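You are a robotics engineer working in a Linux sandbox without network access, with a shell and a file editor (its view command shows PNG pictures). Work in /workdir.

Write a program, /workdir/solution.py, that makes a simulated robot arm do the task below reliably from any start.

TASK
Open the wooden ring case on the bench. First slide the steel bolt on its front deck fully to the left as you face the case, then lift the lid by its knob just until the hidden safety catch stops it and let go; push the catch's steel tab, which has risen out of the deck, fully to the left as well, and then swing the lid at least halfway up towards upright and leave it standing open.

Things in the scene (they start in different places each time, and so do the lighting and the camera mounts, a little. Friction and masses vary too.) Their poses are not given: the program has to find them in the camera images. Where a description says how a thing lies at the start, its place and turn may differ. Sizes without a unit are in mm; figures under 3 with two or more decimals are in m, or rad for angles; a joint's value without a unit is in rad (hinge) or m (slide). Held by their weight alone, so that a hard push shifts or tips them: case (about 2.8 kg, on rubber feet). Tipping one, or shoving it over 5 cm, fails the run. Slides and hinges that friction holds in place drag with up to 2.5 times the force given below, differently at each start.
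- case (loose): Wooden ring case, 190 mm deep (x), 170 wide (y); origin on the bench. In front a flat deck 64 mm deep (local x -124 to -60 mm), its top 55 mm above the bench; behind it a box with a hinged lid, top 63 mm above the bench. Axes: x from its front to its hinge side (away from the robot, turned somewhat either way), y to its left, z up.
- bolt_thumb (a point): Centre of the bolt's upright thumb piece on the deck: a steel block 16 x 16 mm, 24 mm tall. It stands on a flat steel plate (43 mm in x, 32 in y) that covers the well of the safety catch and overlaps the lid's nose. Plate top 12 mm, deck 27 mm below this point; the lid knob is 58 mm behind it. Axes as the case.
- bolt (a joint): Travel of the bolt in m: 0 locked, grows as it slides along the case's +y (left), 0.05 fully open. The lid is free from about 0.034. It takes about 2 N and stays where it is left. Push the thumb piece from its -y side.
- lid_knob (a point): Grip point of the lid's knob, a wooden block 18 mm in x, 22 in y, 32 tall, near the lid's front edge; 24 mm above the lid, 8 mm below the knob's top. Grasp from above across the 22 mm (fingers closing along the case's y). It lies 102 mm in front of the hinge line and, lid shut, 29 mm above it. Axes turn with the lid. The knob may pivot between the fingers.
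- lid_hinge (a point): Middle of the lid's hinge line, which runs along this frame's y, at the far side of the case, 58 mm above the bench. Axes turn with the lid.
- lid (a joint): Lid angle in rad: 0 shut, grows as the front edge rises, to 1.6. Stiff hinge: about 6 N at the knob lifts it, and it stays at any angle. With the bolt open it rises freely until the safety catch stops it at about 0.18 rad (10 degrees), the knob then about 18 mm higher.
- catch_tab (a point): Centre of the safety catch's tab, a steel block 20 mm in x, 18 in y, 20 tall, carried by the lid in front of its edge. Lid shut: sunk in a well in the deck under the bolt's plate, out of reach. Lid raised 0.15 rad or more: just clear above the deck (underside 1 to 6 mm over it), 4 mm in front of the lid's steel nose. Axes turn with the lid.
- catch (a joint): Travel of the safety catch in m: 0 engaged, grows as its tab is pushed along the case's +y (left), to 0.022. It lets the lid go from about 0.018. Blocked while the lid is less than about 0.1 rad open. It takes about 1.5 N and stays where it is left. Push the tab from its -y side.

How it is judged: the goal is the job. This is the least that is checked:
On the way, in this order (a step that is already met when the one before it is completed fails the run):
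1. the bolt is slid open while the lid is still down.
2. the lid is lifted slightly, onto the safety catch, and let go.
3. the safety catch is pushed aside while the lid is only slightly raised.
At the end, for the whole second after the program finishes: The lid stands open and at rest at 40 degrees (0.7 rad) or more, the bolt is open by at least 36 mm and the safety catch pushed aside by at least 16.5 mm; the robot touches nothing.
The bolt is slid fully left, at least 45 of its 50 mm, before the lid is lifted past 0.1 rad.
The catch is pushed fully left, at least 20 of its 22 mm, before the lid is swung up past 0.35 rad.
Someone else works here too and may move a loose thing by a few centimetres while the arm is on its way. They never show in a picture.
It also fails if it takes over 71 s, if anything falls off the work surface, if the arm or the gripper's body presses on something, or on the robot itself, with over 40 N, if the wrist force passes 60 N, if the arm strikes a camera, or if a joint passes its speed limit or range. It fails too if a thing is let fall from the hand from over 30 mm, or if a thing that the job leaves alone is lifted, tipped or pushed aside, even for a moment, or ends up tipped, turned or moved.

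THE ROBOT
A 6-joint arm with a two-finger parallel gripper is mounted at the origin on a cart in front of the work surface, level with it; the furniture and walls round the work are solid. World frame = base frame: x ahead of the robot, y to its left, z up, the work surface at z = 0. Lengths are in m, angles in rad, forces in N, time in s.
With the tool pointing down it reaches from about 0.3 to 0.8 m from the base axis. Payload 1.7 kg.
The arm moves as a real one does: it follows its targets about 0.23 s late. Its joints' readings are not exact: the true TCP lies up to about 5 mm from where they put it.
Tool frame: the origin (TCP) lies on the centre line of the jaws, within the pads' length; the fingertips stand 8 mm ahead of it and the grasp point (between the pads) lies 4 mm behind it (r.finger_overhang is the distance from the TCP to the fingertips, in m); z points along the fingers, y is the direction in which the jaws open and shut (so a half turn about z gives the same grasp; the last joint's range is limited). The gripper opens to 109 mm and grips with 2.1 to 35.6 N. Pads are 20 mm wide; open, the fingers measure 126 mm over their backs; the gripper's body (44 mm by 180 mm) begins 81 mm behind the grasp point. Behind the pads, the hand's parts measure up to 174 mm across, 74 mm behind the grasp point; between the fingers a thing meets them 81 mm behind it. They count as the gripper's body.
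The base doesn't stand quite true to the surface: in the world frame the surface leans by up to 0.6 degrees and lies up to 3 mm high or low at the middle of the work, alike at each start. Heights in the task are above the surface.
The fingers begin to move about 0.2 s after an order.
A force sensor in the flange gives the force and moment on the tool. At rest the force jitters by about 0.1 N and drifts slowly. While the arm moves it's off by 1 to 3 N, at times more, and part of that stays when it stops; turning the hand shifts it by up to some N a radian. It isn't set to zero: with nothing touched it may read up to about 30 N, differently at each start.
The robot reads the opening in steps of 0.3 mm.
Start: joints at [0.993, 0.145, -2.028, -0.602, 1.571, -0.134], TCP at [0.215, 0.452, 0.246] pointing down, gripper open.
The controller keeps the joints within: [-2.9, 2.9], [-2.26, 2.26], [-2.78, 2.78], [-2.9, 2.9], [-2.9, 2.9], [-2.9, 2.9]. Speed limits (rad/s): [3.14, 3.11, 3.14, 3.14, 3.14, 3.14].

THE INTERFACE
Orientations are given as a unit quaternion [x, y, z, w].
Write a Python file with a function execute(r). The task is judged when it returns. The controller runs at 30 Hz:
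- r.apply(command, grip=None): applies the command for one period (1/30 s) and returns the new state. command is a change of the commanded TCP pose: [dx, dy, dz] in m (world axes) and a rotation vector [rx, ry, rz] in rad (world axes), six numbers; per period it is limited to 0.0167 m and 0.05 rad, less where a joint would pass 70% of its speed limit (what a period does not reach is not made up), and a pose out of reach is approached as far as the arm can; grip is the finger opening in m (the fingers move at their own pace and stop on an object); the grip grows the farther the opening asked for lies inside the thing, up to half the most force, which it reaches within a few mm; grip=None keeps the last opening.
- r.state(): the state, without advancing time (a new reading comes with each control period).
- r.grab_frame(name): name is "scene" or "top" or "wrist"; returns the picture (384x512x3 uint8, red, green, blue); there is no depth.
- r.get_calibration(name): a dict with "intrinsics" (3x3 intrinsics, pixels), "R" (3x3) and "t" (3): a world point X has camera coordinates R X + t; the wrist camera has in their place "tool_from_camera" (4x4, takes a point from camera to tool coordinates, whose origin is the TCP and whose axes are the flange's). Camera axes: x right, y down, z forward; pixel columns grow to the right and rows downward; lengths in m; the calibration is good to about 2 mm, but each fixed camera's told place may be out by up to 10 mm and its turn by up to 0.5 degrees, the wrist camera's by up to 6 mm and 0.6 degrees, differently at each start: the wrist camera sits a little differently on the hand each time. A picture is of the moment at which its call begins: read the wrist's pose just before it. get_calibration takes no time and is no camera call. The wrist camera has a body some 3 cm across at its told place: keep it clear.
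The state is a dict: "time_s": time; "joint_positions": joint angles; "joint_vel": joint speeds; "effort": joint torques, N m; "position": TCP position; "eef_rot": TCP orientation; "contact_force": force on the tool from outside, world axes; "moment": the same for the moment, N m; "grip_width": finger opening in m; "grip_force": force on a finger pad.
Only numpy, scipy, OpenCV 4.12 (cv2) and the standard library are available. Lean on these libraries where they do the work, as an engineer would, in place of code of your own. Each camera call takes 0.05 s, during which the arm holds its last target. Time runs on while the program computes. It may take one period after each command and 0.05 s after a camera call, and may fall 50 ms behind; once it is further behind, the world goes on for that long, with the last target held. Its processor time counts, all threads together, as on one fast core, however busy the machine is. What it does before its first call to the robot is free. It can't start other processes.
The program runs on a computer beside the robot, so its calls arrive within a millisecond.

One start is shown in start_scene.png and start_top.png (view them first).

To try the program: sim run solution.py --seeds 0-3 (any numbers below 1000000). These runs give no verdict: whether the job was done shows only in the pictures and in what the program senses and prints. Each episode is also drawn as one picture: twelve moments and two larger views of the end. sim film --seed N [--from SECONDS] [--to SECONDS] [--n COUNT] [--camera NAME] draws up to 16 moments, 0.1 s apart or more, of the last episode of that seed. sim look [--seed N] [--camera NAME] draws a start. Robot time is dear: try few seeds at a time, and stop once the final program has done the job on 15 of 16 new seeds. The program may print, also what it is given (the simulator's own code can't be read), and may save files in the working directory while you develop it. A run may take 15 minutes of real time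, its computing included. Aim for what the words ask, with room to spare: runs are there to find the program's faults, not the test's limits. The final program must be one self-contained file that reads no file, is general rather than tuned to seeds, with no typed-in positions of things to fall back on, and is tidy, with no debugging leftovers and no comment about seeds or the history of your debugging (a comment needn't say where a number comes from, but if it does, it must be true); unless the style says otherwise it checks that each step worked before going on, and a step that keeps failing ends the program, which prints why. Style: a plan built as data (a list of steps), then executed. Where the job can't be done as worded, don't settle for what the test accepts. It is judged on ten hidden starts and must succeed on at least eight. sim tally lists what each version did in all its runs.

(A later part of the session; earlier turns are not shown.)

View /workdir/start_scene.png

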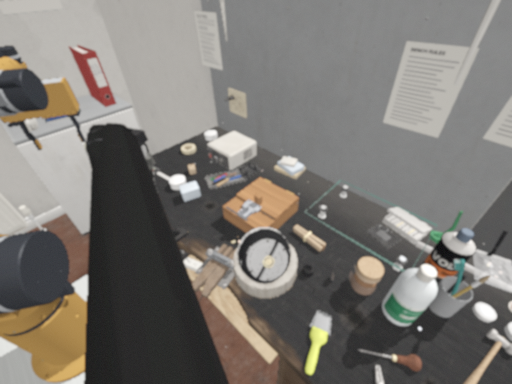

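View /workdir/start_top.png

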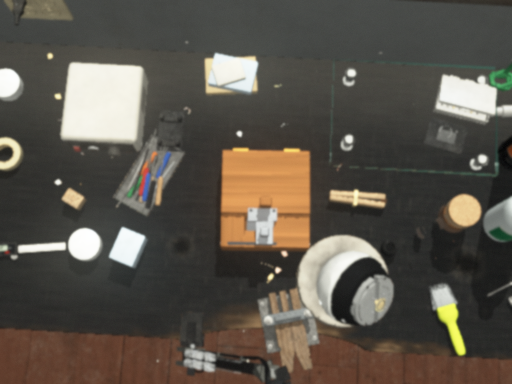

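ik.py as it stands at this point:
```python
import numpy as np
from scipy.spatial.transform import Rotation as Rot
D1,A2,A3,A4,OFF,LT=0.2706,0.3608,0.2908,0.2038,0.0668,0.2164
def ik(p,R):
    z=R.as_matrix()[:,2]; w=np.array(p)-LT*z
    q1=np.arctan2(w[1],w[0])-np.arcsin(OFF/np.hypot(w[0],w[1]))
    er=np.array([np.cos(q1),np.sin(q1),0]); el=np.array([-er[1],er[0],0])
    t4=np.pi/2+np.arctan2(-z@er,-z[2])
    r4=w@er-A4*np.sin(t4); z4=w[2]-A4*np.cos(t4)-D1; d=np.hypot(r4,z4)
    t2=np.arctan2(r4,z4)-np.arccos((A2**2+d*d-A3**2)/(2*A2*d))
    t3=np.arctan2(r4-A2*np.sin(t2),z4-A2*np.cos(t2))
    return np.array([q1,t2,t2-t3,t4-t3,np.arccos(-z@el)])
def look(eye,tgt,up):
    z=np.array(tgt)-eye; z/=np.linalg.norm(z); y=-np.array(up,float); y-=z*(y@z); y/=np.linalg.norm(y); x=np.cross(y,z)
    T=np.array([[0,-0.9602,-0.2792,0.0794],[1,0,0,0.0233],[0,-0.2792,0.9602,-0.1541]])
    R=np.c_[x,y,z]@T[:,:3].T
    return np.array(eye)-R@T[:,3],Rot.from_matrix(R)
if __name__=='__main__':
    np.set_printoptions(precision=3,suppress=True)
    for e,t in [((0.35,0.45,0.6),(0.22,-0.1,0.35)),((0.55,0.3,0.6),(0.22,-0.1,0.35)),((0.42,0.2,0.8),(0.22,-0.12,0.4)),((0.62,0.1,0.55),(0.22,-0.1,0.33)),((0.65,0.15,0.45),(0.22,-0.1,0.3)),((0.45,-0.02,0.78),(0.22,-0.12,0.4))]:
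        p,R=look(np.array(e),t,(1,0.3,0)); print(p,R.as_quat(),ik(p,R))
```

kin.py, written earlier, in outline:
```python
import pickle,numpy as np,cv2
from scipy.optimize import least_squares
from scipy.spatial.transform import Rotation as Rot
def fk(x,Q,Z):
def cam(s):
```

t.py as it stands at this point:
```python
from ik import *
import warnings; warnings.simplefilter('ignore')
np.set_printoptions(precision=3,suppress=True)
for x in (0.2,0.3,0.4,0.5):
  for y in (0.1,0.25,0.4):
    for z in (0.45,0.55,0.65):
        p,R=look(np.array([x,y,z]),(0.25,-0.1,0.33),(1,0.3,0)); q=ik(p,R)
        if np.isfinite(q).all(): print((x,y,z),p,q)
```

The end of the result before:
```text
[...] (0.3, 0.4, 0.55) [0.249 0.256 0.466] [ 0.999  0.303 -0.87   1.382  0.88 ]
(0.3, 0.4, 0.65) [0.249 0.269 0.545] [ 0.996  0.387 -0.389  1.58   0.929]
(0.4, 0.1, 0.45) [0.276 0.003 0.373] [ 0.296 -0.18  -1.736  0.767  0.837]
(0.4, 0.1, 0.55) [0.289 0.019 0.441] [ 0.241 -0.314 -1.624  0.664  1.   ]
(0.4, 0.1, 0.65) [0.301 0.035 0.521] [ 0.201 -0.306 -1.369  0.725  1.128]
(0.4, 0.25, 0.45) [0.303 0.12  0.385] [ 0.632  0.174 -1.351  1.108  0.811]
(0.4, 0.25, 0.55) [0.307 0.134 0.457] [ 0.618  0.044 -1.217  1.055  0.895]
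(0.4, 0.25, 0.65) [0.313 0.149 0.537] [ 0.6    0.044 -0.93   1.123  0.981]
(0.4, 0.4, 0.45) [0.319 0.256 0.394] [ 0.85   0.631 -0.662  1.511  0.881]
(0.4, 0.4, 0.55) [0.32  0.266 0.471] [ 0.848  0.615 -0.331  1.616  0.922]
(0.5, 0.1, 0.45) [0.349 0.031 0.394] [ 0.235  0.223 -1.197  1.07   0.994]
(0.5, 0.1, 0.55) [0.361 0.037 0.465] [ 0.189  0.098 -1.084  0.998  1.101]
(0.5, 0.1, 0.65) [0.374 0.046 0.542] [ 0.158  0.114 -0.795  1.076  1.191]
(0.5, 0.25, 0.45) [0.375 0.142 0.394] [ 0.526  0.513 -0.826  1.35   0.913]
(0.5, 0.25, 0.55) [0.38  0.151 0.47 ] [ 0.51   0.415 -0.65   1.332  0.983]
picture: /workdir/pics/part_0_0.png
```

```bash
cd /workdir; (cat lib.py; sed '/__main__/,$d' ik.py) > p2.py; cat >> p2.py <<'E'
def execute(r):
    np.set_printoptions(precision=4,suppress=True)
    a=A(r); o,yaw=coarse(r); a.shot('top'); a.shot('scene'); a.shot()
    W=lambda *p: o+Rot.from_euler('z',yaw).apply(p)
    def go(p,R,g=None):
        a.move(p,R,g=g,w=0.6); a.wait(0.8); a.shot(); st=r.state(); print(st['time_s'],a.p-st['position'],st['contact_force'],st['joint_positions'],st['grip_width'])
        pickle.dump((o,yaw,a.shots,[]),open('d/p2.pkl','wb'))
    for e,t in [((0.3,0.4,0.45),(0.22,-0.1,0.38)),((0.2,0.36,0.6),(0.22,-0.1,0.42)),((0.38,0.25,0.62),(0.22,-0.1,0.42)),((0.5,0.25,0.47),(0.22,-0.1,0.36)),((0.5,0.1,0.62),(0.22,-0.12,0.39)),((0.55,0.1,0.45),(0.24,-0.1,0.36))]:
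        p,R=look(np.array(e),t,(1,0.3,0)); assert np.isfinite(ik(p,R)).all(); go(p,R)
    go(W(-0.05,0.08,0.24),Rot.from_euler('x',-0.6)*down(yaw,0.2))
    go(W(-0.05,0.04,0.16),Rot.from_euler('x',-0.5)*down(yaw,0.4))
    go(W(-0.04,0,0.14),down(yaw,0.6),0.05)
    a.shot('scene');a.shot('top')
    pickle.dump((o,yaw,a.shots,[]),open('d/p2.pkl','wb'))
E
python3 -c "
from ik import *
for e,t in [((0.3,0.4,0.45),(0.22,-0.1,0.38)),((0.2,0.36,0.6),(0.22,-0.1,0.42)),((0.38,0.25,0.62),(0.22,-0.1,0.42)),((0.5,0.25,0.47),(0.22,-0.1,0.36)),((0.5,0.1,0.62),(0.22,-0.12,0.39)),((0.55,0.1,0.45),(0.24,-0.1,0.36))]:
    p,R=look(np.array(e),t,(1,0.3,0));print(p,ik(p,R))
"
```

View /workdir/pics/part_0_0.png

```text
[0.23958355 0.24191061 0.40584397] [ 0.99955002  0.49343455 -0.90519543  1.54774383  0.88198665]
[0.17138345 0.20749334 0.51928463] [ 1.15265598  0.15571774 -0.86912983  1.6072686   0.87228044]
[0.28303564 0.13296885 0.53343338] [ 0.64837197  0.17152792 -0.75964872  1.46906976  0.91629154]
[0.36799493 0.14742048 0.41857763] [ 0.52684523  0.61009196 -0.57729536  1.55599166  0.95835484]
[0.35828215 0.0374287  0.53880247] [ 0.19339872  0.27459959 -0.55087785  1.38991252  1.09599784]
[0.38857118 0.04400094 0.41262358] [ 0.2233227   0.54220562 -0.67762884  1.43941794  1.03783955]
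```

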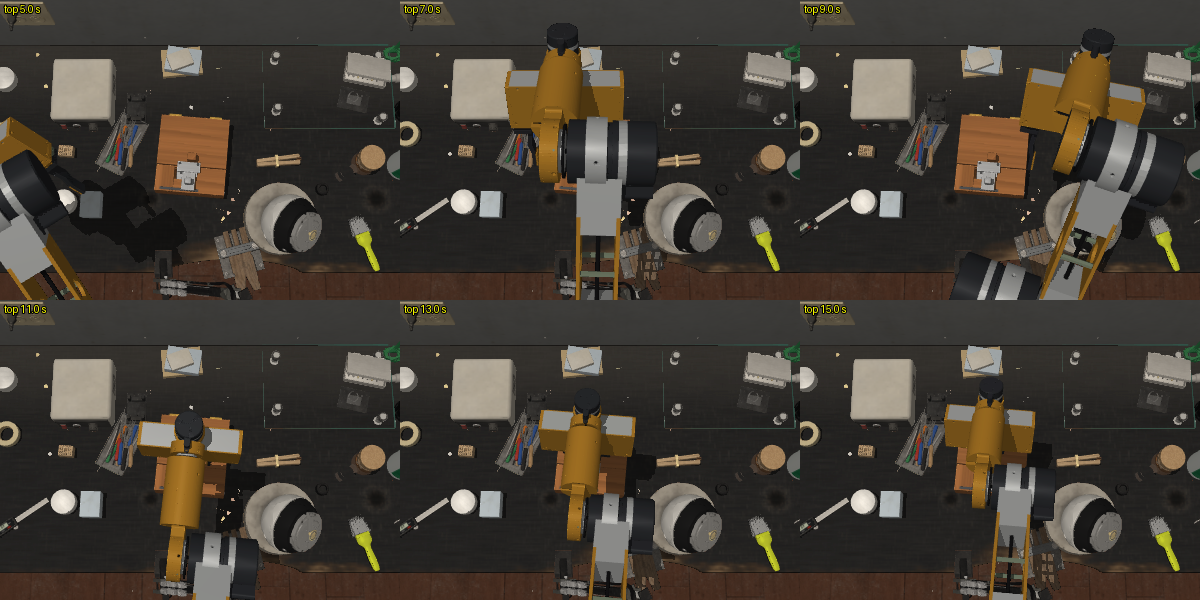

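```bash
cd /workdir; sim run p2.py --seeds 0; python3 -c "
import pickle,cv2,numpy as np
o,y,s,l=pickle.load(open('d/p2.pkl','rb'))
im=[x[3][...,::-1] for x in s[3:]]; im+=[im[0]*0]*9
cv2.imwrite('m.png',np.vstack([np.hstack(im[i:i+3]) for i in (0,3,6,9)]))"
```

View /workdir/m.png

```text
seed 0: ran (23.28 s)
  peaks (forces smoothed over 0.04 s; joint_speed as a share of its limit): {'wrist_N': 0.76, 'joint_speed': 0.33}
  printed:
    (594.069580078125, 14.784927368164062) (171.563720703125, 196.74974060058594) -0.09384540259859372
    5.2167 [-0.0002 -0.0004 -0.0008] [ 8.0705 -3.0545 -8.7   ] [ 1.0002  0.4944 -0.9012  1.5508  0.8806  1.4211] 0.10870300000000001
    7.0667 [-0.0003 -0.0004 -0.0007] [ 7.8651 -0.3456 -8.9335] [ 1.1531  0.1576 -0.8648  1.6098  0.8708  1.2471] 0.10870300000000001
    9.0167 [-0.0001 -0.0004 -0.0009] [ 7.6165 -3.0413 -9.8723] [ 0.6496  0.1729 -0.7552  1.4714  0.9154  0.8343] 0.10870300000000001
    10.9333 [-0.0003 -0.0004 -0.0009] [  7.5317  -5.6958 -10.0648] [ 0.5278  0.6114 -0.572   1.5589  0.9573  1.0802] 0.10870300000000001
    13.3833 [-0.0002 -0.0004 -0.0009] [  7.2156  -2.6719 -12.1782] [ 0.1944  0.2758 -0.546   1.3916  1.0959  0.23  ] 0.10870300000000001
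    15.3333 [-0.0002 -0.0004 -0.0009] [  5.5917  -6.2411 -11.8828] [ 0.2243  0.5425 -0.6742  1.4413  1.0373  0.7005] 0.10870300000000001
    18.15 [-0.0002 -0.0004 -0.0009] [ 8.422  -3.3363 -8.9695] [ 0.2282  0.5473 -1.3305  0.0575  1.0697  0.4773] 0.10870300000000001
    19.6667 [-0.0003 -0.0005 -0.0009] [  8.106   -3.2377 -10.0941] [ 0.1183  0.6787 -1.3077  0.0654  1.2005  0.4058] 0.10870300000000001
    21.8833 [-0.0002 -0.0004 -0.0009] [  7.0858  -1.0444 -10.8127] [-0.088   0.7908 -1.0945  0.2835  1.5738  0.0047] 0.050103
seed 0 drawn, picture: /workdir/pics/film_4_0.png
1 run
```

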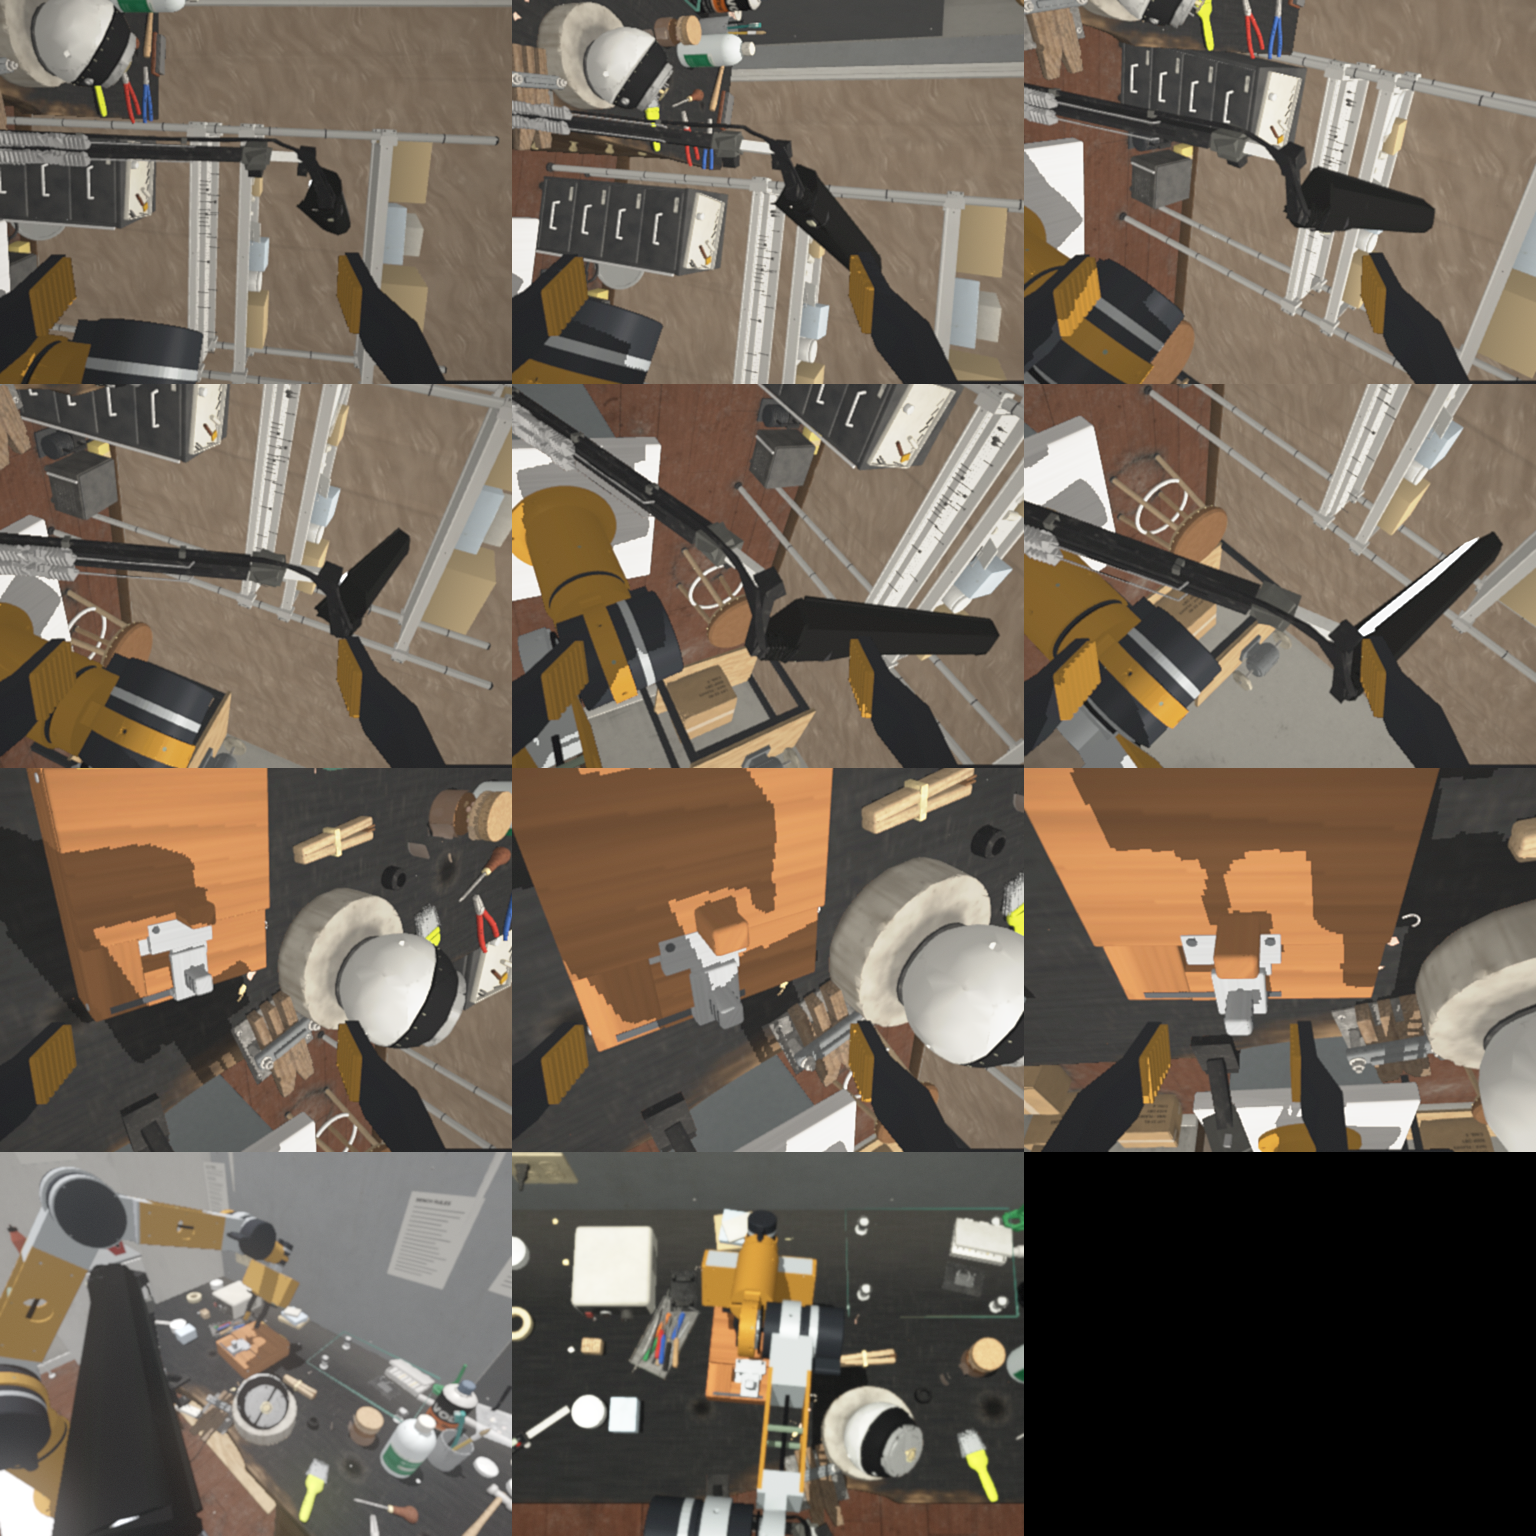

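```bash
cd /workdir; cat > t.py <<'E'
import kin,pickle,numpy as np
from kin import tri,cam
kin.S=pickle.load(open('d/p2.pkl','rb'))[2]
f=lambda i,u,v:(i+3,u%512,v%384)
print('block',tri([f(0,256,158),f(1,727,150),f(2,1230,147),f(3,267,567),f(4,717,545),f(5,1275,605)]))
print('joint',tri([f(0,308,155),f(1,781,150),f(2,1290,157),f(3,330,572),f(4,768,580),f(5,1345,635)]))
print('head near',tri([f(1,790,205),f(2,1300,220),f(3,342,630),f(4,760,652),f(5,1345,695)]))
print('head far',tri([f(2,1432,215),f(3,403,537),f(4,996,635),f(5,1495,542)]))
print('spring end',tri([f(0,88,150),f(1,569,120),f(2,1056,103),f(3,76,558),f(4,575,455),f(5,1060,548)]))
import cv2
cv2.imwrite('m.png',np.vstack([np.hstack([cv2.resize(kin.S[i][3][...,::-1][90:290,110:330] if i!=11 else kin.S[i][3][...,::-1][110:310,110:330],None,fx=3.5,fy=3.5,interpolation=cv2.INTER_CUBIC) for i in r]) for r in ((9,10),(11,11))]))
E
python3 t.py
```

View /workdir/m.png

```text
[0.2706 0.3608 0.2908 0.2038 0.0668 0.2164] 3.3306690738754696e-16
block (array([ 0.2633, -0.0591,  0.3805]), array([0.0022, 0.0025, 0.0016, 0.0025, 0.0018, 0.0009]))
joint (array([ 0.2686, -0.0767,  0.4367]), array([0.0017, 0.0018, 0.0021, 0.0021, 0.0021, 0.001 ]))
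head near (array([ 0.2117, -0.0682,  0.4628]), array([0.007 , 0.0032, 0.0032, 0.0008, 0.0052]))
head far (array([ 0.1182, -0.4698,  0.5071]), array([0.0017, 0.0024, 0.001 , 0.0021]))
spring end (array([0.2714, 0.0251, 0.2354]), array([0.002 , 0.0008, 0.0033, 0.0016, 0.0011, 0.0027]))
```

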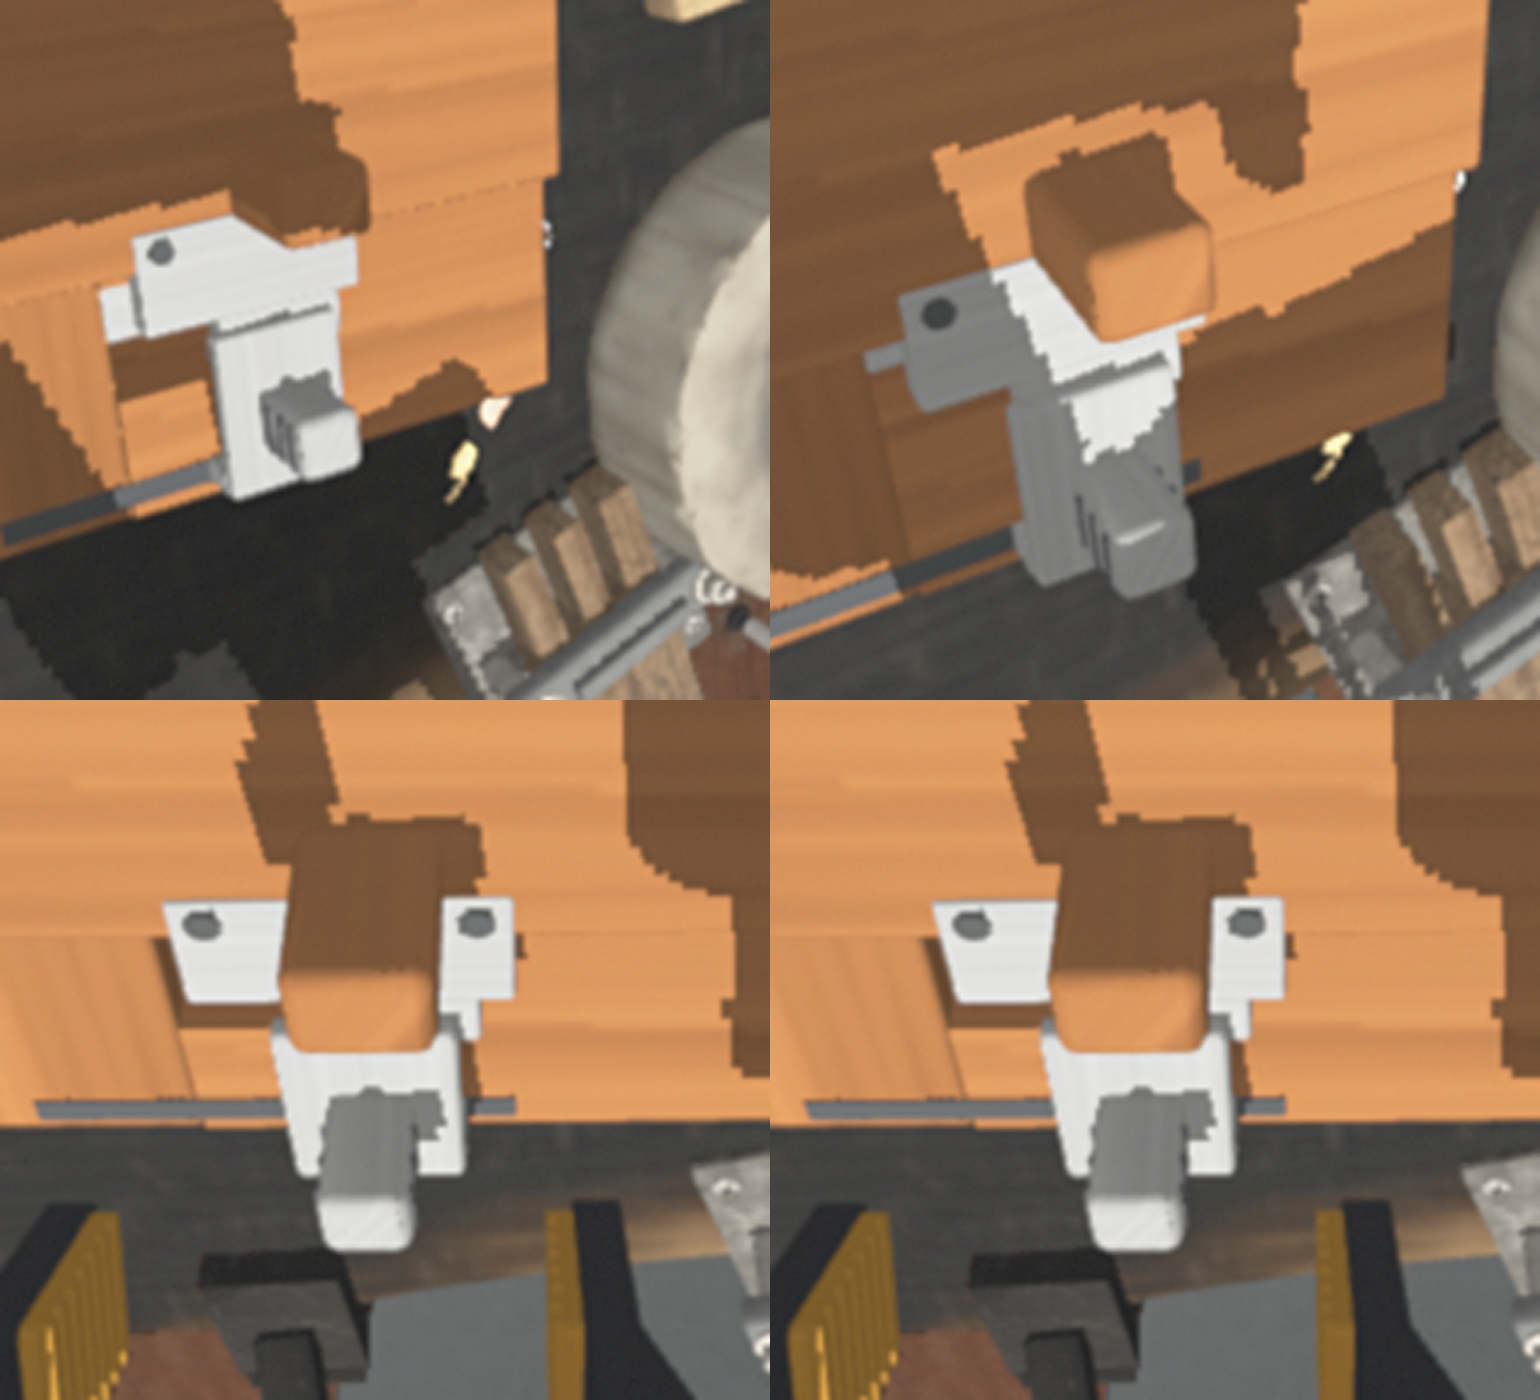

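```bash
cd /workdir; cat > t.py <<'E'
import kin,pickle,numpy as np,cv2
from kin import cam
from ik import *
S=pickle.load(open('d/p2.pkl','rb'))[2]
out=[]
for i,off in ((12,-0.028),(13,None)):
    s=S[i];K,R,t=cam(s);q=s[1]['joint_positions'];im=cv2.resize(s[3][...,::-1],None,fx=3,fy=3,interpolation=cv2.INTER_CUBIC)
    er=np.array([np.cos(q[0]),np.sin(q[0]),0]);el=np.array([-er[1],er[0],0]);ez=np.array([0,0,1.])
    E=D1*ez+A2*(np.sin(q[1])*er+np.cos(q[1])*ez);t3=q[1]-q[2];d=np.sin(t3)*er+np.cos(t3)*ez;n=np.cross(d,el)
    def pr(X):
        u=K@R.T@(X-t);return tuple(int(x) for x in (u[:2]/u[2]+.5)*3)
    for a in np.arange(-0.08,0.36,0.02):
      for b in np.arange(-0.08,0.081,0.02):
        X=E+a*d+(b*n+off*el if off else b*el+0.02*ez)
        cv2.circle(im,pr(X),2,(0,0,255) if abs(b)<1e-6 or abs(a)<1e-6 else (0,255,0),-1)
    out.append(im[:600,:1000] if off else im[-750:,300:1300])
cv2.imwrite('m.png',np.vstack(out))
E
python3 t.py
```

View /workdir/m.png

```text
[0.2706 0.3608 0.2908 0.2038 0.0668 0.2164] 3.3306690738754696e-16
```

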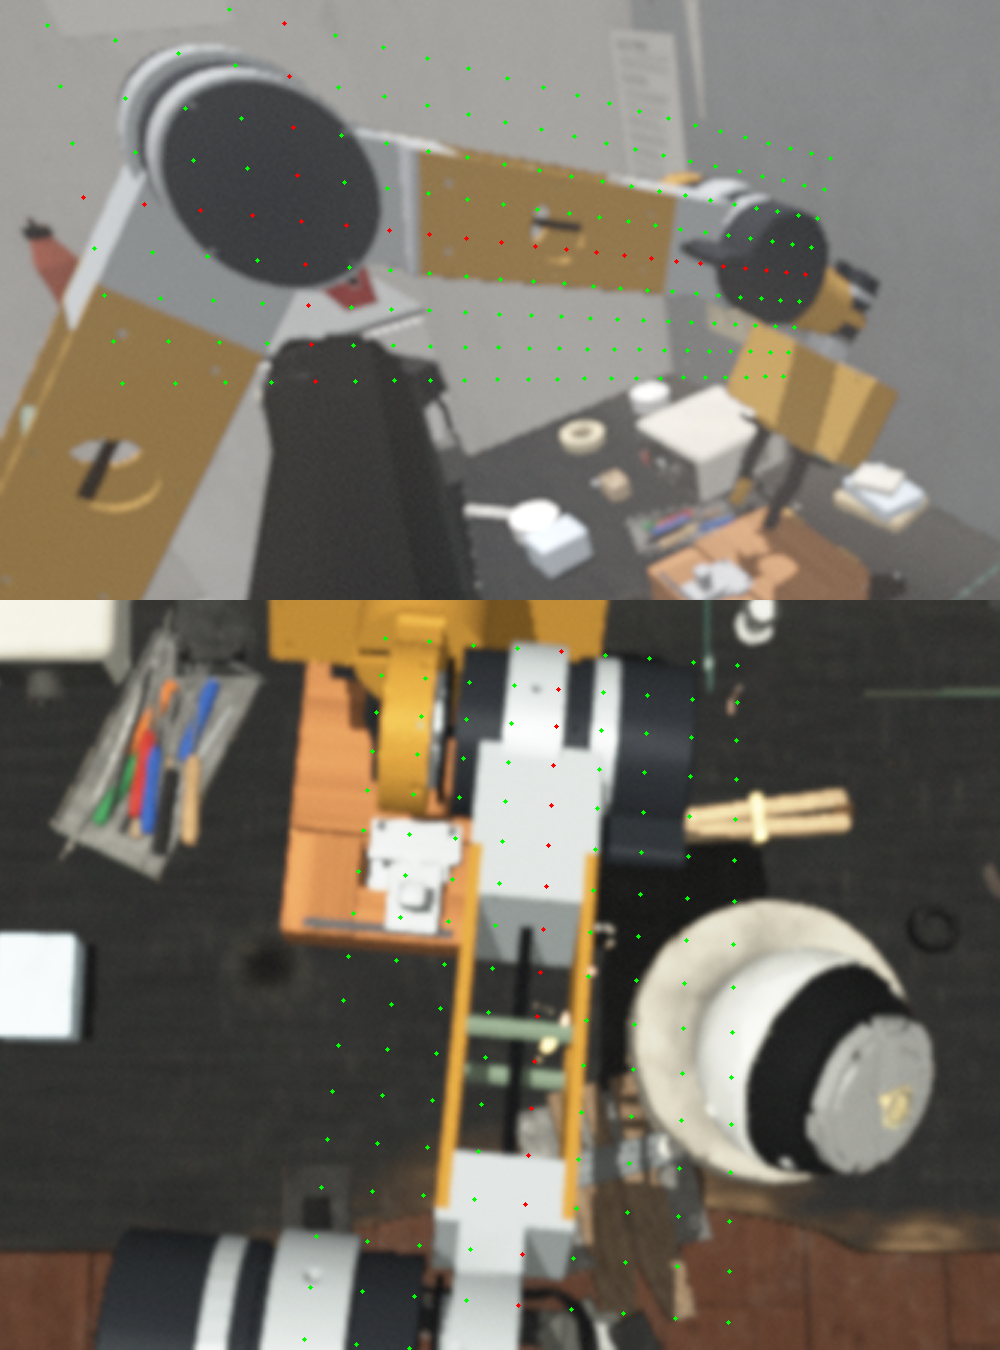

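```bash
cd /workdir; cat > clr.py <<'E'
from ik import *
import warnings; warnings.simplefilter('ignore')
segs=[((0.27,0.081,0.075),(0.263,-0.059,0.38),0.022),((0.263,-0.059,0.38),(0.269,-0.077,0.437),0.016),((0.269,-0.077,0.437),(0.212,-0.068,0.463),0.016),((0.207,-0.1,0.462),(0.118,-0.47,0.507),0.033)]
LP=np.vstack([np.linspace(a,b,25) for a,b,r in segs]);LR=np.repeat([s[2] for s in segs],25)
def clear(q,parts=False):
    er=np.array([np.cos(q[0]),np.sin(q[0]),0]);el=np.array([-er[1],er[0],0]);ez=np.array([0,0,1.])
    d2=np.sin(q[1])*er+np.cos(q[1])*ez;E=D1*ez+A2*d2;t3=q[1]-q[2];d=np.sin(t3)*er+np.cos(t3)*ez
    def box(c,d,h):
        u=np.abs((LP-c)@np.c_[d,el,np.cross(d,el)])-h
        return (np.linalg.norm(np.maximum(u,0),axis=1)+np.minimum(u.max(1),0)-LR).min()
    def cyl(c,r,lo,hi):
        v=LP-c;l=v@el;u=np.c_[np.linalg.norm(v-np.outer(l,el),axis=1)-r,np.abs(l-(lo+hi)/2)-(hi-lo)/2]
        return (np.linalg.norm(np.maximum(u,0),axis=1)+np.minimum(u.max(1),0)-LR).min()
    c=[box(E+d*A3/2,d,[A3/2,.028,.03]),cyl(E,.05,-.02,.15),cyl(E+d*A3,.04,-.068,.08),box(D1*ez+d2*A2/2+.07*el,d2,[A2/2,.033,.038])]
    return c if parts else min(c)
def hand(yaw,tilt,roll): return Rot.from_euler('z',yaw)*Rot.from_euler('x',-roll)*Rot.from_euler('y',tilt)*Rot.from_euler('x',np.pi)
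if __name__=='__main__':
    np.set_printoptions(precision=0,suppress=True,linewidth=200)
    print('collision',1000*np.array(clear(ik([0.54,0.02,0.176],hand(-.09,0,0)),1)),'ok',1000*np.array(clear(ik([0.583,0.016,0.14],hand(-.09,0.6,0)),1)))
    for name,dx,z in (('tab',-0.092,0.068),('knob',-0.036,0.087)):
      for x in (0.6,0.67):
       for y in (0.02,-0.03,-0.07):
        print(name,x,y,'rows roll 0,.2,.4,.6,.8; cols tilt 0...0.8')
        print(np.array([[1000*clear(ik([x+dx,y-0.01,z],hand(0,t,ro))) for t in np.arange(0,.81,.1)] for ro in (0,.2,.4,.6,.8)]))
E
python3 clr.py
```

```text
collision [  1.  97.   4. 110.] ok [ 31.  21. 203.  70.]
tab 0.6 0.02 rows roll 0,.2,.4,.6,.8; cols tilt 0...0.8
[[-38. -25. -13.  -0.   7.  14.  21.  23.  19.]
 [-27. -12.   4.  17.  25.  30.  34.  32.  29.]
 [-18.   6.  22.  34.  43.  46.  45.  41.  38.]
 [ -7.  18.  42.  53.  59.  58.  53.  50.  47.]
 [  7.  36.  61.  71.  70.  65.  62.  59.  56.]]
tab 0.6 -0.03 rows roll 0,.2,.4,.6,.8; cols tilt 0...0.8
[[-47. -35. -28. -21. -14.  -0.  10.  11.   4.]
 [-38. -29. -16.  -5.   1.   8.  15.  18.  12.]
 [-29. -17.  -2.  12.  19.  23.  27.  25.  21.]
 [-21.  -2.  14.  27.  36.  38.  38.  33.  30.]
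 [-14.  13.  32.  44.  51.  49.  45.  42.  37.]]
tab 0.6 -0.07 rows roll 0,.2,.4,.6,.8; cols tilt 0...0.8
[[-43. -42. -41. -28. -13.  -0.   9.   5.  -3.]
 [-46. -35. -28. -22. -16.  -3.   7.   9.   1.]
 [-38. -29. -19.  -7.  -0.   5.  12.  14.   7.]
 [-29. -19.  -5.   8.  16.  19.  22.  21.  15.]
 [-23.  -6.  10.  23.  31.  33.  32.  27.  22.]]
tab 0.67 0.02 rows roll 0,.2,.4,.6,.8; cols tilt 0...0.8
[[-4.  3.  9. 15. 21. 21. 19. 17. 13.]
 [11. 21. 27. 31. 34. 32. 30. 28. 24.]
 [27. 37. 45. 47. 45. 43. 42. 39. 29.]
 [44. 54. 60. 58. 56. 54. 53. 44. 34.]
 [59. 69. 70. 68. 67. 65. 57. 47. 37.]]
tab 0.67 -0.03 rows roll 0,.2,.4,.6,.8; cols tilt 0...0.8
[[-23. -18. -11.   0.   9.   7.   2.  -1.  -5.]
 [ -7.  -1.   5.  10.  16.  17.  14.  11.   6.]
 [  6.  17.  22.  26.  29.  27.  25.  21.  15.]
 [ 21.  31.  39.  41.  40.  38.  35.  30.  20.]
 [ 35.  45.  53.  52.  50.  48.  44.  33.  24.]]
tab 0.67 -0.07 rows roll 0,.2,.4,.6,.8; cols tilt 0...0.8
[[-33. -23. -11.  -1.   7.   1.  -8. -16. -19.]
 [-22. -17. -12.  -2.   7.   6.   0.  -4.  -9.]
 [ -6.  -1.   4.   9.  14.  15.  11.   7.   1.]
 [  6.  14.  20.  23.  26.  24.  21.  16.  10.]
 [ 19.  27.  35.  37.  36.  34.  29.  23.  12.]]
knob 0.6 0.02 rows roll 0,.2,.4,.6,.8; cols tilt 0...0.8
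[[-10.   1.   7.  14.  22.  25.  21.  18.  16.]
 [  6.  18.  26.  31.  36.  35.  31.  29.  27.]
 [ 23.  35.  44.  48.  48.  44.  42.  40.  36.]
 [ 40.  52.  60.  60.  57.  54.  52.  51.  39.]
 [ 56.  69.  71.  69.  66.  64.  63.  52.  41.]]
knob 0.6 -0.03 rows roll 0,.2,.4,.6,.8; cols tilt 0...0.8
[[-26. -20. -14.  -0.  11.  14.   8.   1.  -3.]
 [-12.  -3.   3.  10.  18.  21.  17.  12.   8.]
 [  1.  13.  21.  25.  30.  30.  26.  23.  18.]
 [ 16.  27.  38.  41.  42.  38.  35.  32.  26.]
 [ 30.  42.  52.  53.  50.  47.  45.  40.  27.]]
knob 0.6 -0.07 rows roll 0,.2,.4,.6,.8; cols tilt 0...0.8
[[-38. -27. -13.  -0.  10.   8.   1. -10. -17.]
 [-25. -20. -14.  -3.   8.  13.   6.  -1.  -7.]
 [-13.  -4.   2.   8.  15.  19.  14.   9.   3.]
 [ -1.  10.  19.  23.  26.  26.  22.  19.  12.]
 [ 12.  23.  33.  37.  37.  34.  31.  26.  16.]]
knob 0.67 0.02 rows roll 0,.2,.4,.6,.8; cols tilt 0...0.8
[[10. 15. 20. 21. 19. 18. 15.  9. nan]
 [28. 31. 34. 33. 32. 31. 27. 18. nan]
 [46. 47. 46. 45. 44. 43. 35. 26. nan]
 [60. 59. 58. 57. 56. 51. 41. 30. nan]
 [72. 70. 69. 68. 64. 54. 43. nan nan]]
knob 0.67 -0.03 rows roll 0,.2,.4,.6,.8; cols tilt 0...0.8
[[-10.  -1.   8.   7.   4.   1.  -3.  -4.  nan]
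 [  6.  11.  17.  18.  16.  14.  10.   5.  nan]
 [ 24.  27.  30.  29.  28.  25.  21.  12.  nan]
 [ 40.  42.  42.  41.  39.  36.  27.  19.  nan]
 [ 51.  54.  53.  51.  50.  41.  31.  nan  nan]]
knob 0.67 -0.07 rows roll 0,.2,.4,.6,.8; cols tilt 0...0.8
[[-10.  -1.   5.   0.  -7. -14. -16. -13.  nan]
 [-10.  -2.   6.   7.   3.  -0.  -4.  -6.  nan]
 [  6.  10.  15.  17.  14.  12.   7.   3.  nan]
 [ 22.  25.  27.  28.  26.  22.  17.   9.  nan]
 [ 35.  38.  39.  38.  35.  31.  20.  16.  nan]]
```

```bash
cd /workdir; mkdir -p tops; for s in $(seq 0 39); do f=$(sim look --seed $s --camera top | awk '{print $2}'); cp $f tops/$s.png; done; cat > t.py <<'E'
import cv2,numpy as np,pickle
c,ref=pickle.load(open('d/p0.pkl','rb'))['top']; ref=ref[...,::-1].copy()
sift=cv2.SIFT_create(); k0,d0=sift.detectAndCompute(ref,None); out=[]
for s in range(40):
    im=cv2.imread(f'tops/{s}.png'); k,d=sift.detectAndCompute(im,None)
    m=[a for a,b in cv2.BFMatcher().knnMatch(d,d0,k=2) if a.distance<.7*b.distance]
    H,inl=cv2.estimateAffinePartial2D(np.float32([k[a.queryIdx].pt for a in m]),np.float32([k0[a.trainIdx].pt for a in m]),ransacReprojThreshold=2)
    im=cv2.warpAffine(im,H,(512,384)); h=cv2.cvtColor(im,cv2.COLOR_BGR2HSV)
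    m=cv2.inRange(h,(7,110,130),(22,255,255)); hs=np.median(h[m>0],0); m=cv2.morphologyEx(m,cv2.MORPH_CLOSE,np.ones((5,5)))
    cs,_=cv2.findContours(m,cv2.RETR_EXTERNAL,cv2.CHAIN_APPROX_NONE); k=max(cs,key=cv2.contourArea)[:,0]
    d=np.c_[k,np.ones(len(k))]@np.linalg.inv(c['intrinsics']).T@c['R']; o=-c['R'].T@c['t']
    P=o+d*((0.06-o[2])/d[:,2:])
    ce,sz,an=cv2.minAreaRect(P[:,:2].astype(np.float32)*1000); yaw=np.radians((an+45)%90-45)
    o=np.array(ce)/1000+0.029*np.array([np.cos(yaw),np.sin(yaw)]); out.append([*o,yaw]); print(s,np.round(out[-1],3),np.round(sz),hs,inl.sum())
np.save('d/poses.npy',out);print(np.min(out,0),np.max(out,0))
E
python3 t.py
```

```text
0 [ 0.623  0.012 -0.094] [172. 197.] [ 14. 150. 226.] 501
1 [ 0.662 -0.043  0.145] [197. 172.] [ 13. 162. 223.] 127
2 [ 0.592 -0.023 -0.124] [172. 196.] [ 15. 154. 228.] 117
3 [ 0.66  -0.043 -0.053] [171. 196.] [ 14. 150. 215.] 150
4 [0.655 0.009 0.173] [198. 173.] [ 17. 135. 247.] 107
5 [ 0.648 -0.04  -0.076] [173. 197.] [ 16. 150. 241.] 94
6 [ 0.588  0.017 -0.018] [174. 198.] [ 19. 125. 249.] 89
7 [ 0.586 -0.009 -0.273] [172. 197.] [ 14. 153. 225.] 129
8 [ 0.655 -0.031  0.041] [198. 173.] [ 16. 149. 243.] 118
9 [ 0.662 -0.004  0.109] [197. 173.] [ 16. 153. 233.] 96
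10 [ 0.638 -0.024 -0.09 ] [172. 198.] [ 14. 151. 229.] 141
11 [ 0.628  0.003 -0.243] [172. 196.] [ 14. 155. 210.] 118
12 [ 0.615  0.02  -0.153] [172. 196.] [ 14. 151. 224.] 123
13 [ 0.663  0.004 -0.091] [171. 197.] [ 14. 151. 214.] 117
14 [0.601 0.011 0.288] [197. 172.] [ 14. 156. 210.] 121
15 [ 0.589 -0.026 -0.353] [174. 197.] [ 16. 138. 243.] 76
16 [ 0.646 -0.021 -0.026] [173. 197.] [ 16. 141. 245.] 109
17 [ 0.638 -0.031 -0.032] [176. 196.] [ 14. 158. 209.] 138
18 [ 0.564  0.025 -0.246] [172. 196.] [ 15. 154. 225.] 117
19 [ 0.605  0.021 -0.222] [173. 197.] [ 16. 149. 238.] 127
20 [ 0.606 -0.002 -0.028] [171. 197.] [ 13. 152. 208.] 62
21 [ 0.6    0.    -0.152] [173. 197.] [ 16. 140. 242.] 93
22 [ 0.651 -0.051  0.193] [198. 173.] [ 15. 145. 244.] 119
23 [ 0.649  0.001 -0.207] [173. 197.] [ 14. 158. 222.] 127
24 [ 0.635 -0.006 -0.007] [174. 196.] [ 20. 126. 251.] 95
25 [ 0.66  -0.002 -0.247] [172. 198.] [ 14. 152. 214.] 104
26 [ 0.648 -0.037 -0.175] [172. 198.] [ 16. 145. 230.] 100
27 [ 0.604 -0.031 -0.186] [172. 196.] [ 14. 151. 228.] 115
28 [ 0.651 -0.027 -0.236] [172. 196.] [ 15. 144. 234.] 103
29 [ 0.624 -0.033  0.352] [196. 173.] [ 15. 153. 228.] 136
30 [ 0.642 -0.002  0.111] [196. 172.] [ 14. 147. 230.] 96
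31 [0.599 0.005 0.125] [196. 172.] [ 14. 153. 222.] 95
32 [ 0.667 -0.027  0.219] [197. 173.] [ 17. 135. 246.] 112
33 [ 0.648  0.019 -0.08 ] [172. 197.] [ 17. 139. 242.] 81
34 [0.594 0.031 0.056] [199. 174.] [ 17. 140. 249.] 99
35 [ 0.635  0.021 -0.047] [173. 197.] [ 15. 149. 229.] 139
36 [ 0.635 -0.003  0.064] [197. 173.] [ 15. 152. 234.] 112
37 [0.571 0.048 0.124] [196. 173.] [ 18. 145. 239.] 148
38 [ 0.595 -0.001 -0.087] [173. 197.] [ 16. 137. 246.] 97
39 [0.58  0.036 0.012] [197. 173.] [ 16. 140. 246.] 100
[ 0.56397822 -0.05125015 -0.35301399] [0.66692627 0.04814751 0.35241561]
```

```bash
cd /workdir; cat > t.py <<'E'
from clr import *
np.set_printoptions(precision=0,suppress=True,linewidth=200)
P=np.load('d/poses.npy'); rng=np.random.default_rng(0); a=rng.uniform(0,6.3,40)
P2=P+np.c_[.03*np.cos(a),.03*np.sin(a),0*a]
def W(c,p): return np.r_[c[:2],0]+Rot.from_euler('z',c[2]).apply(p)
def knob(t): return np.array([.066,0,.058])+Rot.from_euler('y',t).apply([-.102,0,.029])
def H(c,pitch,roll): return Rot.from_euler('z',c[2])*Rot.from_euler('y',pitch)*Rot.from_euler('x',np.pi-roll)
def C(p,R):
    q=ik(p,R); return -99 if not np.isfinite(q).all() else 1000*clear(q)
def rep(n,f): print(n,*[np.sort([f(c) for c in Q])[[0,1,2,4,8,20]] for Q in (P,P2)])
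for ro in (0,.2,.35,.5):
    rep(f'ygrasp roll {ro}',lambda c:min(max(C(W(c,knob(t)),H(c,p,ro)) for p in np.arange(-.2,.71,.1)) for t in (0,.45,.9)))
for ro in (.6,.8,1,1.2):
  for lag in (0,.3):
    rep(f'xgrasp roll {ro} lag {lag}',lambda c:min(C(W(c,knob(t)),H(c,t*(1-lag/.9),ro)) for t in (0,.45,.9)))
for ro in (0,.3,.5,.6,.7,.8):
  for p in (.2,.35,.5):
    rep(f'tab roll {ro} pitch {p}',lambda c:C(W(c,[-.09,-.03,.068]),H(c,p,ro)))
E
python3 t.py
```

```text
ygrasp roll 0 [ 9.  9. 10. 12. 13. 20.] [ 6.  7.  7.  9. 13. 18.]
ygrasp roll 0.2 [18. 19. 19. 20. 22. 32.] [12. 13. 15. 18. 21. 29.]
ygrasp roll 0.35 [27. 27. 28. 29. 32. 42.] [20. 22. 23. 26. 29. 39.]
ygrasp roll 0.5 [36. 37. 37. 38. 41. 51.] [28. 32. 32. 36. 39. 48.]
xgrasp roll 0.6 lag 0 [-99. -99. -99. -99. -99. -99.] [-99. -99. -99. -99. -99. -99.]
xgrasp roll 0.6 lag 0.3 [-99. -99. -99. -99.  16.  36.] [-99. -99. -99. -99. -10.  25.]
xgrasp roll 0.8 lag 0 [-99. -99. -99. -99. -99. -99.] [-99. -99. -99. -99. -99. -99.]
xgrasp roll 0.8 lag 0.3 [-99. -99. -99. -99.  14.  47.] [-99. -99. -99. -99.  -2.  37.]
xgrasp roll 1 lag 0 [-99. -99. -99. -99. -99. -99.] [-99. -99. -99. -99. -99. -99.]
xgrasp roll 1 lag 0.3 [-99. -99. -99. -99.  12.  56.] [-99. -99. -99. -99.  -5.  47.]
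xgrasp roll 1.2 lag 0 [-99. -99. -99. -99. -99. -99.] [-99. -99. -99. -99. -99. -99.]
xgrasp roll 1.2 lag 0.3 [-99. -99. -99. -99. -99.  58.] [-99. -99. -99. -99. -99.  58.]
tab roll 0 pitch 0.2 [-32. -31. -31. -28. -24. -18.] [-39. -39. -34. -31. -29. -19.]
tab roll 0 pitch 0.35 [-25. -24. -20. -15. -12.  -2.] [-31. -23. -19. -16. -12.  -4.]
tab roll 0 pitch 0.5 [-8. -8. -4. -1.  2.  8.] [-13.  -9.  -5.  -1.   1.   6.]
tab roll 0.3 pitch 0.2 [-18. -14. -14. -11.  -4.   2.] [-30. -26. -24. -17. -11.   2.]
tab roll 0.3 pitch 0.35 [-6. -4.  3.  4.  8. 17.] [-20. -17.  -5.  -3.   3.  13.]
tab roll 0.3 pitch 0.5 [ 6.  8. 12. 12. 17. 23.] [-9. -2.  4.  9. 13. 22.]
tab roll 0.5 pitch 0.2 [-15. -10.  -6.  -0.  12.  20.] [-28. -22. -16. -11.   2.  17.]
tab roll 0.5 pitch 0.35 [-1.  8. 12. 20. 22. 33.] [-17.  -7.  -3.  14.  18.  29.]
tab roll 0.5 pitch 0.5 [15. 16. 23. 27. 29. 39.] [-0.  2. 16. 22. 23. 35.]
tab roll 0.6 pitch 0.2 [-12.  -9.  -4.   4.  16.  27.] [-25. -21. -12.  -9.   7.  24.]
tab roll 0.6 pitch 0.35 [ 1. 13. 14. 25. 30. 39.] [-16.  -3.  -1.  21.  25.  35.]
tab roll 0.6 pitch 0.5 [15. 22. 28. 33. 36. 46.] [-2.  8. 17. 29. 31. 43.]
tab roll 0.7 pitch 0.2 [-12.  -8.  -2.   7.  22.  33.] [-20. -19.  -9.  -6.  11.  32.]
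tab roll 0.7 pitch 0.35 [ 2. 13. 17. 29. 37. 46.] [-14.  -3.   2.  25.  28.  41.]
tab roll 0.7 pitch 0.5 [15. 27. 34. 38. 42. 52.] [-2. 12. 17. 34. 37. 49.]
tab roll 0.8 pitch 0.2 [-17.  -5.   1.  10.  28.  40.] [-26. -21.  -8.  -2.  16.  38.]
tab roll 0.8 pitch 0.35 [ 3.  9. 19. 32. 43. 51.] [-10.  -4.   4.  29.  33.  46.]
tab roll 0.8 pitch 0.5 [14. 30. 33. 43. 47. 57.] [-2. 14. 15. 39. 43. 53.]
```

```bash
cd /workdir; cat > t.py <<'E'
import pickle,numpy as np,cv2
S=pickle.load(open('d/p1.pkl','rb'))[2]
out=[]
for i in (2,7,9):
    n,st,c,im=S[i];K=c['intrinsics'];T=np.linalg.inv(c['tool_from_camera']);w=st['grip_width']
    im=cv2.resize(im[240:,:,::-1],None,fx=3.5,fy=3.5,interpolation=cv2.INTER_CUBIC)
    for sg in (-1,1):
      for x in (-.01,.01):
        for y in (0,.0085):
          for z in (.008,-.002,-.012,-.022):
            u=K@(T@[x,sg*(w/2+y),z,1])[:3];u=u[:2]/u[2]-[0,240]
            cv2.circle(im,tuple(int(v) for v in (u+.5)*3.5),2,(0,0,255) if y==0 else (0,255,0),-1)
    out.append(im)
cv2.imwrite('m.png',np.vstack(out))
E
python3 t.py
```

View /workdir/m.png

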